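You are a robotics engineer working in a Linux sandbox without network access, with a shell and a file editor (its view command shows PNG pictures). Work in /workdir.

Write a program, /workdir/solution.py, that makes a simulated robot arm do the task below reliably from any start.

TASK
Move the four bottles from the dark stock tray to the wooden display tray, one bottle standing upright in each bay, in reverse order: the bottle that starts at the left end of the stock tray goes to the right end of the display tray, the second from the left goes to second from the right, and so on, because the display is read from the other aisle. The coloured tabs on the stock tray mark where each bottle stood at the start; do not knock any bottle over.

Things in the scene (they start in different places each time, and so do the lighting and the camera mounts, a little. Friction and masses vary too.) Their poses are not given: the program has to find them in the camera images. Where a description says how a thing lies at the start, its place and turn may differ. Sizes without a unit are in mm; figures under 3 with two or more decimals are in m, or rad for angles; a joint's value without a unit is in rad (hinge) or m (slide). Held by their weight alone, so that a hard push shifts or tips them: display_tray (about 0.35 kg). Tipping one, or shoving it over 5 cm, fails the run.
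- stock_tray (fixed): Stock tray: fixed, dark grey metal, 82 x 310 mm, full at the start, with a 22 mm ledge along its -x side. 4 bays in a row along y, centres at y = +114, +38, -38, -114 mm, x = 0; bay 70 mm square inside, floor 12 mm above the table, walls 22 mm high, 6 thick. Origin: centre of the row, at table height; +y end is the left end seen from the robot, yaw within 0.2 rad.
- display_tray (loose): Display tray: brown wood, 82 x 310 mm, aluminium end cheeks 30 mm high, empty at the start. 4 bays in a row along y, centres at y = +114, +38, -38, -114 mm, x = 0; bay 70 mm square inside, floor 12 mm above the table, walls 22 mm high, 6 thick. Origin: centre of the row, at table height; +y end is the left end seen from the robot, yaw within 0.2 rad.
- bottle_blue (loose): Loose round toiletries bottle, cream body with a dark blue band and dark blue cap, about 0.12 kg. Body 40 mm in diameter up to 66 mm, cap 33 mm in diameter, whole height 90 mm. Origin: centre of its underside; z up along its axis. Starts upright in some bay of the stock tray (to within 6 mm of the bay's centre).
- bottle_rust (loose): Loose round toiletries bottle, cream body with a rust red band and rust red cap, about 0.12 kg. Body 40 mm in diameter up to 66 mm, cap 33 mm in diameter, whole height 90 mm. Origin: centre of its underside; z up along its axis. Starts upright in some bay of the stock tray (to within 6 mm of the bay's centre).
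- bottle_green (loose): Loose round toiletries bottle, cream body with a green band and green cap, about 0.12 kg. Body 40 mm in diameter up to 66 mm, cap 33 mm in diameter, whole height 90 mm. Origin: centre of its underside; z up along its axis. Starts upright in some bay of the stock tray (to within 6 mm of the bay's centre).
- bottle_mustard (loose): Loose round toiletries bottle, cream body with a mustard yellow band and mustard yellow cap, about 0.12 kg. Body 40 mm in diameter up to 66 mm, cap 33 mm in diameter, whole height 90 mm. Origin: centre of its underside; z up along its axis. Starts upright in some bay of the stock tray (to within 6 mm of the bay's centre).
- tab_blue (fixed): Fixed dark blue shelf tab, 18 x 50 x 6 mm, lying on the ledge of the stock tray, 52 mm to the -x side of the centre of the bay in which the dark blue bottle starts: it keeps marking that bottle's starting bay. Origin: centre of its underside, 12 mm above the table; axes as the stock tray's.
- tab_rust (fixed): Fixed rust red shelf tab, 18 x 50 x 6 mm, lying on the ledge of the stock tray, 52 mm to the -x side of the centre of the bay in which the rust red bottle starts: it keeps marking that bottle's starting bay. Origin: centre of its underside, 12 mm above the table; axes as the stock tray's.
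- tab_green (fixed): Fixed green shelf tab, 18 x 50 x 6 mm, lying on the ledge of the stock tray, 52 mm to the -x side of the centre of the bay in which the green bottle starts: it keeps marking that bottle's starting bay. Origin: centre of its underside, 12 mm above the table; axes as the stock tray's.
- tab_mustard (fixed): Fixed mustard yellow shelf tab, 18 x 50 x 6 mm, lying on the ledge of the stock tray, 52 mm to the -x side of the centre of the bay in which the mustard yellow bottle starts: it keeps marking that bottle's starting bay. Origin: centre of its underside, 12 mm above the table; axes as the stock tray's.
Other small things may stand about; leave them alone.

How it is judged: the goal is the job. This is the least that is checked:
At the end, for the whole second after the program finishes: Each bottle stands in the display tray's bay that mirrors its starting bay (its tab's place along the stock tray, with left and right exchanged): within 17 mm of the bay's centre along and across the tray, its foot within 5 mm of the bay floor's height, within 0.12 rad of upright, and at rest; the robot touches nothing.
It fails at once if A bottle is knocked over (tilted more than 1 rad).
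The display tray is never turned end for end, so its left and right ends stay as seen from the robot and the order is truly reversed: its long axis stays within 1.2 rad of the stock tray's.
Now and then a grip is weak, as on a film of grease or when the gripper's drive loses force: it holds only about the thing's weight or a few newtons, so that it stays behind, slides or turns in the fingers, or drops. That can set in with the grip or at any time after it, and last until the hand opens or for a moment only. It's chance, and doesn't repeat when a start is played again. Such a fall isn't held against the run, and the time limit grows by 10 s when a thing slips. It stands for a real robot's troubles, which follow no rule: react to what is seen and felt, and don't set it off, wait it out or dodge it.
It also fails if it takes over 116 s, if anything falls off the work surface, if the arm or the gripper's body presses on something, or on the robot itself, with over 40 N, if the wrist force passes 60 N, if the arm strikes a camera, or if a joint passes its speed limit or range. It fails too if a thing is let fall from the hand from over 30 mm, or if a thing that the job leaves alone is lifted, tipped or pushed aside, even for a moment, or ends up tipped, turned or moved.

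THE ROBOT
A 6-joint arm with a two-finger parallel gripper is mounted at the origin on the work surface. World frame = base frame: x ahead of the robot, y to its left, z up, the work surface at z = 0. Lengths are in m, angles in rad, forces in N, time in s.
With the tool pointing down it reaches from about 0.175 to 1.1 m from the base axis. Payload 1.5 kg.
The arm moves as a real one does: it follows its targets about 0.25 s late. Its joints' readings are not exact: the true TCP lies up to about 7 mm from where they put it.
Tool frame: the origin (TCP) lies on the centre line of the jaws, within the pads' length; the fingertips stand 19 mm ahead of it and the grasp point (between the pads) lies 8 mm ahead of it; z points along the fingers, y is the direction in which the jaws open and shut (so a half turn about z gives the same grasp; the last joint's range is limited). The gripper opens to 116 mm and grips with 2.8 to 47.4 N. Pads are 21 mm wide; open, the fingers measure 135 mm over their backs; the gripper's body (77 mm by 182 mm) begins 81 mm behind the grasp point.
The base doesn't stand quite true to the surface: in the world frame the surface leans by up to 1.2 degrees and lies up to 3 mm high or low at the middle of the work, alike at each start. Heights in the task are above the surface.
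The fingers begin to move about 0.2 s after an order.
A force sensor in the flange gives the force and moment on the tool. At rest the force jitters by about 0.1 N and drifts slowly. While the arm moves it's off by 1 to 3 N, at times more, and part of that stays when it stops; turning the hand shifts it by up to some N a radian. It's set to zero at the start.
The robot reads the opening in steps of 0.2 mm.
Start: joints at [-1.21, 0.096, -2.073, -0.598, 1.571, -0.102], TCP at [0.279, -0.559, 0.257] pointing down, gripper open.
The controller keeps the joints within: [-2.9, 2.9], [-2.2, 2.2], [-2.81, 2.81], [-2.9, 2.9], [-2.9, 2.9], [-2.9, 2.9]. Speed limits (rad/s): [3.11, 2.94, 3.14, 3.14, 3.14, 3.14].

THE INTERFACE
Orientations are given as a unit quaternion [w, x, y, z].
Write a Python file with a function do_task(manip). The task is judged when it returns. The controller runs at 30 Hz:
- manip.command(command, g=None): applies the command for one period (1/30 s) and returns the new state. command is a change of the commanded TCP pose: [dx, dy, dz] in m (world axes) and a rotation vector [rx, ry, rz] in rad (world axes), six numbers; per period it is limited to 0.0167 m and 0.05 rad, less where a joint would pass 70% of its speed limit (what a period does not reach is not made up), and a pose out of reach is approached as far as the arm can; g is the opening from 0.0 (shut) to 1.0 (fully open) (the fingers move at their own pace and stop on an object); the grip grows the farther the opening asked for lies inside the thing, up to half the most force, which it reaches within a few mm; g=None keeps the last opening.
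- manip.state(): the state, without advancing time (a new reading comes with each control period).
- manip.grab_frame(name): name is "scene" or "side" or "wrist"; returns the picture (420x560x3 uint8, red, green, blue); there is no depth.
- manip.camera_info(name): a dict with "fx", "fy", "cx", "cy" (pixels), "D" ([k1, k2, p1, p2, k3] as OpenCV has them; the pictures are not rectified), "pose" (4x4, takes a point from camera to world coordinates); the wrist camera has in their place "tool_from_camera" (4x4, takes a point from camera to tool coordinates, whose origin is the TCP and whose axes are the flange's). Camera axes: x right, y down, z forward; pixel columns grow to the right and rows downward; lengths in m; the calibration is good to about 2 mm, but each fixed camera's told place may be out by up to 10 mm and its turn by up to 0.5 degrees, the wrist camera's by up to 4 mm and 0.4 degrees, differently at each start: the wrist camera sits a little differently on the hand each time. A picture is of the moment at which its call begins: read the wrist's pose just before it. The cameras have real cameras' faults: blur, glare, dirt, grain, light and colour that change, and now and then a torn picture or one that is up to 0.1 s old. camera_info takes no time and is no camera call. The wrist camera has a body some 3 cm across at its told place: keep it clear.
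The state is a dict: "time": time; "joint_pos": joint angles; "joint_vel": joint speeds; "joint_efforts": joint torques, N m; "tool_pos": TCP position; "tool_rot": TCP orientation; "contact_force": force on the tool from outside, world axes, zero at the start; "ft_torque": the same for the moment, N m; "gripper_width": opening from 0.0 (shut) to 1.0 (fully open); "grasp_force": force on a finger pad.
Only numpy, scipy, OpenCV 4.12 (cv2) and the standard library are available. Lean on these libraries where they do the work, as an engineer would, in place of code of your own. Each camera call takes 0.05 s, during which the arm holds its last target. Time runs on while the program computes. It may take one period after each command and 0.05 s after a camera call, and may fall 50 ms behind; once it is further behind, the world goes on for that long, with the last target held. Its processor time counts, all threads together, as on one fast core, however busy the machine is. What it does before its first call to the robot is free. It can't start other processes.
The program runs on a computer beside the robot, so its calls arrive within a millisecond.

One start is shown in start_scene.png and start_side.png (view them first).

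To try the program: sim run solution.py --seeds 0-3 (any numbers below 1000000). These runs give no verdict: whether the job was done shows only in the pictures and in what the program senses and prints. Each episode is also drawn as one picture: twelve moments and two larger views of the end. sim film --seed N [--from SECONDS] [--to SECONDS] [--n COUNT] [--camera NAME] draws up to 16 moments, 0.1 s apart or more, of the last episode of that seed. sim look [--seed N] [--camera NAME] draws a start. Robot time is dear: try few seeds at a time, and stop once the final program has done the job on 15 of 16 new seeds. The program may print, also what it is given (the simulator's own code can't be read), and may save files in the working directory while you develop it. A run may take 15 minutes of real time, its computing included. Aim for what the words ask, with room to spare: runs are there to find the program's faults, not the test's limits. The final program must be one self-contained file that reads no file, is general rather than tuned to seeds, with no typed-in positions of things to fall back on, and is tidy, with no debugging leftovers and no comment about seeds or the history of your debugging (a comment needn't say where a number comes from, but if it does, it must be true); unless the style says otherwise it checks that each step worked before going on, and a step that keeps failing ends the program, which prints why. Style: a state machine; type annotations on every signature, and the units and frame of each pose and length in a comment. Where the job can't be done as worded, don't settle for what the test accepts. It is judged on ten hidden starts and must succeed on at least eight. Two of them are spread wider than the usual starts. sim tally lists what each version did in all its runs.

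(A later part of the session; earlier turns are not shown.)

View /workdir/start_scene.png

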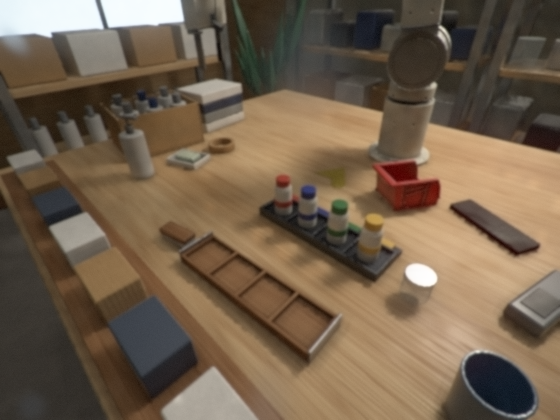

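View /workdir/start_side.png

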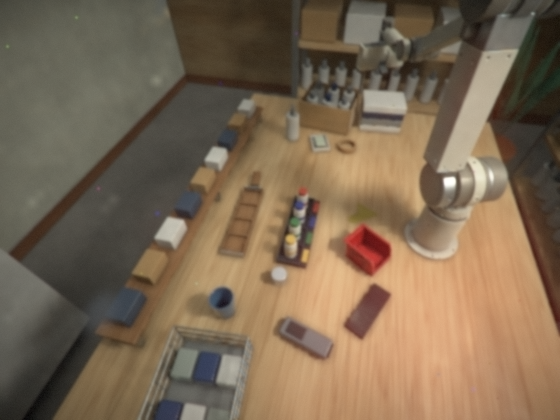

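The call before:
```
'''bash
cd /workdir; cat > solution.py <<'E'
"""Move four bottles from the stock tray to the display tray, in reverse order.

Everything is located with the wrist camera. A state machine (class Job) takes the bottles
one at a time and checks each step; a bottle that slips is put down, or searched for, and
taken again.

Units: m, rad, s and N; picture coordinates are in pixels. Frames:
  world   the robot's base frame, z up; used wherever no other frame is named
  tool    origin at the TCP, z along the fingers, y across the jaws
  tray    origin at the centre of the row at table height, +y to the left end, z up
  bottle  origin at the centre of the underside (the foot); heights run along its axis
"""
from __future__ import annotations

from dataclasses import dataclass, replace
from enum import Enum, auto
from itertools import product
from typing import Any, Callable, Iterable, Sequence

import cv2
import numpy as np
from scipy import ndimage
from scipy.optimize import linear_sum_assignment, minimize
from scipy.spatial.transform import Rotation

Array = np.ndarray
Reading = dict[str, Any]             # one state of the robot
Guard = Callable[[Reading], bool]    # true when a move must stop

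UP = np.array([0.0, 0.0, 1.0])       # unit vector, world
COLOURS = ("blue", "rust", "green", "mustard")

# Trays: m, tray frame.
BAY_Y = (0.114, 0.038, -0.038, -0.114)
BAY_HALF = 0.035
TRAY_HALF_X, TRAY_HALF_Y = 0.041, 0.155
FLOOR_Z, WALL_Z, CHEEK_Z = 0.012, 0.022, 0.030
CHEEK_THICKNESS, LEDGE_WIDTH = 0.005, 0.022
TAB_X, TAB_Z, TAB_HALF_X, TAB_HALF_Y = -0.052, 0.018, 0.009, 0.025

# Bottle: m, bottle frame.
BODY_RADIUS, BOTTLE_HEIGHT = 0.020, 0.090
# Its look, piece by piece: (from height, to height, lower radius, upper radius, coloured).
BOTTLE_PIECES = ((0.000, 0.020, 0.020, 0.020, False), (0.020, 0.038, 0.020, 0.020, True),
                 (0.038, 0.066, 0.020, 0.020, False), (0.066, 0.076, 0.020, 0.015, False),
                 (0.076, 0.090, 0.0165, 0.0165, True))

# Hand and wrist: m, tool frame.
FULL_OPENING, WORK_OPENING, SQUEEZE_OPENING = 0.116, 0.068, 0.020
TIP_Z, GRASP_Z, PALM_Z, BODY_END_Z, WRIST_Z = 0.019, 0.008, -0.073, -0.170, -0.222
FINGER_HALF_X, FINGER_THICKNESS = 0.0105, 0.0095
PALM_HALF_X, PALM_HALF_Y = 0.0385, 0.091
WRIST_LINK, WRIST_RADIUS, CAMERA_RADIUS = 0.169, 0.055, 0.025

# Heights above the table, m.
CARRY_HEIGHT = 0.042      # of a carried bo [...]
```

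View /workdir/pics/a.png

```text
mount [0.0022 0.0017 0.0021] 0.03947257995605469
view 0.016478359699249268
[ 0.616 -0.068  0.   ] 0.15999999999999967 [ 0.391 -0.011  0.   ] -0.0400000000000002 0.7066376209259033
  [ 0.6156 -0.0675 -0.0046] 0.17 0.78 [ 0.3875 -0.0093 -0.0056] -0.064 0.37 0.10213446617126465
  [ 0.6149 -0.0683 -0.0005] 0.17 0.82 [ 0.3872 -0.0113 -0.0136] -0.063 0.64 0.08984375
  [ 0.6158 -0.0684 -0.0025] 0.164 0.8 [ 0.391  -0.0106 -0.0044] -0.038 0.67 0.09386420249938965
{'blue': 1, 'rust': 0, 'green': 3, 'mustard': 2} 1.0
map 0.04241156578063965
    1 blue [ 0.6086 -0.0333  0.0115] 0.76 [0.91 0.76] 0.02 0.021
    1 rust [0.5967 0.0406 0.0115] 0.77 [0.88 0.77] 0.01 0.02
    1 green [ 0.6342 -0.1767  0.0115] 0.79 [0.81 0.79] 0.07 0.019
    1 mustard [ 0.6219 -0.1089  0.0115] 0.72 [0.84 0.72] 0.05 0.019
    2 blue [ 0.6046 -0.0323  0.0115] 0.83 [0.86 0.83] 0.04 0.023
    2 rust [0.5936 0.0411 0.0115] 0.78 [0.82 0.77] 0.06 0.022
    2 green [ 0.6289 -0.1748  0.0115] 0.0 [0.91 0.  ] 0.02 0.025
    2 mustard [ 0.6204 -0.1051  0.0115] 0.44 [0.67 0.54] 1.87 0.021
    3 blue [ 0.6094 -0.0316  0.0115] 0.75 [0.87 0.75] 0.05 0.03
    3 rust [0.5971 0.0411 0.0115] 0.79 [0.79 0.79] 0.05 0.018
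    3 green [ 0.6562 -0.1722  0.0115] 0.0 [0.88 0.  ] 0.0 0.012
    3 mustard [ 0.6218 -0.1129  0.0115] 0.19 [0.71 0.19] 0.14 0.022
mount [ 0.0037 -0.0017  0.001 ] 0.03619956970214844
view 0.017728328704833984
[0.553 0.016 0.   ] -0.20000000000000012 [0.691 0.136 0.   ] -0.20000000000000012 0.7350544929504395
  [ 0.5533  0.0166 -0.0084] -0.18 0.74 [ 0.6906  0.1377 -0.0091] -0.192 0.6 0.09659361839294434
  [ 0.5542  0.0173 -0.0057] -0.178 0.88 [ 0.6904  0.1385 -0.0064] -0.188 0.74 0.08809471130371094
  [ 0.5538  0.0177 -0.0074] -0.179 0.81 [ 0.6901  0.1386 -0.0071] -0.189 0.82 0.09012365341186523
{'blue': 1, 'rust': 3, 'green': 0, 'mustard': 2} 1.0
map 0.041378021240234375
    1 blue [0.5614 0.0568 0.0063] 0.77 [0.84 0.76] 0.08 0.023
    1 rust [ 0.5321 -0.0913  0.0063] 0.71 [0.82 0.71] 0.05 0.022
    1 green [0.5752 0.1299 0.0063] 0.82 [0.77 0.82] 0.11 0.02
    1 mustard [ 0.5502 -0.0205  0.0063] 0.66 [0.73 0.66] 0.14 0.023
    2 blue [0.5596 0.0563 0.0063] 0.68 [0.79 0.68] 0.07 0.023
    2 rust [ 0.5312 -0.0937  0.0063] 0.51 [0.81 0.51] 0.07 0.024
    2 green [0.5733 0.1285 0.0063] 0.8 [0.71 0.8 ] 0.06 0.026
    2 mustard [ 0.5693 -0.0354  0.0063] 0.0 [0.68 0.  ] 0.03 0.029
    3 blue [0.5592 0.0565 0.0063] 0.8 [0.86 0.8 ] 0.06 0.011
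    3 rust [ 0.5307 -0.0913  0.0063] 0.43 [0.74 0.43] 0.07 0.031
    3 green [0.574  0.1298 0.0063] 0.89 [0.87 0.89] 0.04 0.025
    3 mustard [ 0.5484 -0.019   0.0063] 0.61 [0.78 0.61] 0.12 0.025
mount [ 0.0004 -0.0011  0.0032] 0.03828620910644531
view 0.01566857099533081
[0.676 0.013 0.   ] -2.220446049250313e-16 [ 0.472 -0.02   0.   ] -0.16000000000000017 0.7952609062194824
  [ 0.6768  0.0152 -0.0083] 0.02 0.87 [ 0.4703 -0.0207 -0.0066] -0.147 0.85 0.09373211860656738
  [ 0.6763  0.013  -0.0061] 0.024 0.93 [ 0.4717 -0.0198  0.003 ] -0.147 0.75 0.08488702774047852
  [ 0.6765  0.0139 -0.0038] 0.024 0.91 [ 0.4714 -0.0224 -0.0037] -0.149 0.91 0.09011173248291016
{'blue': 0, 'rust': 2, 'green': 3, 'mustard': 1} 1.0
map 0.038393497467041016
    1 blue [0.6746 0.1305 0.0059] 0.63 [0.59 0.63] 0.09 0.022
    1 rust [ 0.6771 -0.0276  0.0059] 0.73 [0.43 0.81] 0.09 0.02
    1 green [ 0.6951 -0.117   0.0059] 0.0 [0. 0.] 0.0 0.016
    1 mustard [0.678  0.0502 0.0059] 0.67 [0.37 0.79] 0.08 0.023
    2 blue [0.6816 0.119  0.0059] 0.0 [0. 0.] 0.0 0.018
    2 rust [ 0.6785 -0.0302  0.0059] 0.5 [0.2  0.89] 0.11 0.022
    2 green [ 0.6631 -0.117   0.0059] 0.0 [0. 0.] 0.0 0.022
    2 mustard [0.6914 0.067  0.0059] 0.0 [0. 0.] 0.0 0.021
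    3 blue [0.6748 0.1306 0.0059] 0.72 [0.64 0.72] 0.25 0.026
    3 rust [ 0.6774 -0.0279  0.0059] 0.86 [0.61 0.86] 0.04 0.024
    3 green [ 0.6779 -0.101   0.0059] 0.52 [0.77 0.52] 0.05 0.023
    3 mustard [0.6788 0.0494 0.0059] 0.79 [0.49 0.82] 0.21 0.021
[(55524.473693847656, 0.026, 0.03, 0.078), (55937.12420654297, 0.026, 0.038, 0.075), (55958.591735839844, 0.026, 0.038, 0.078), (56354.924560546875, 0.026, 0.034, 0.075), (56376.394470214844, 0.026, 0.034, 0.078)]
```

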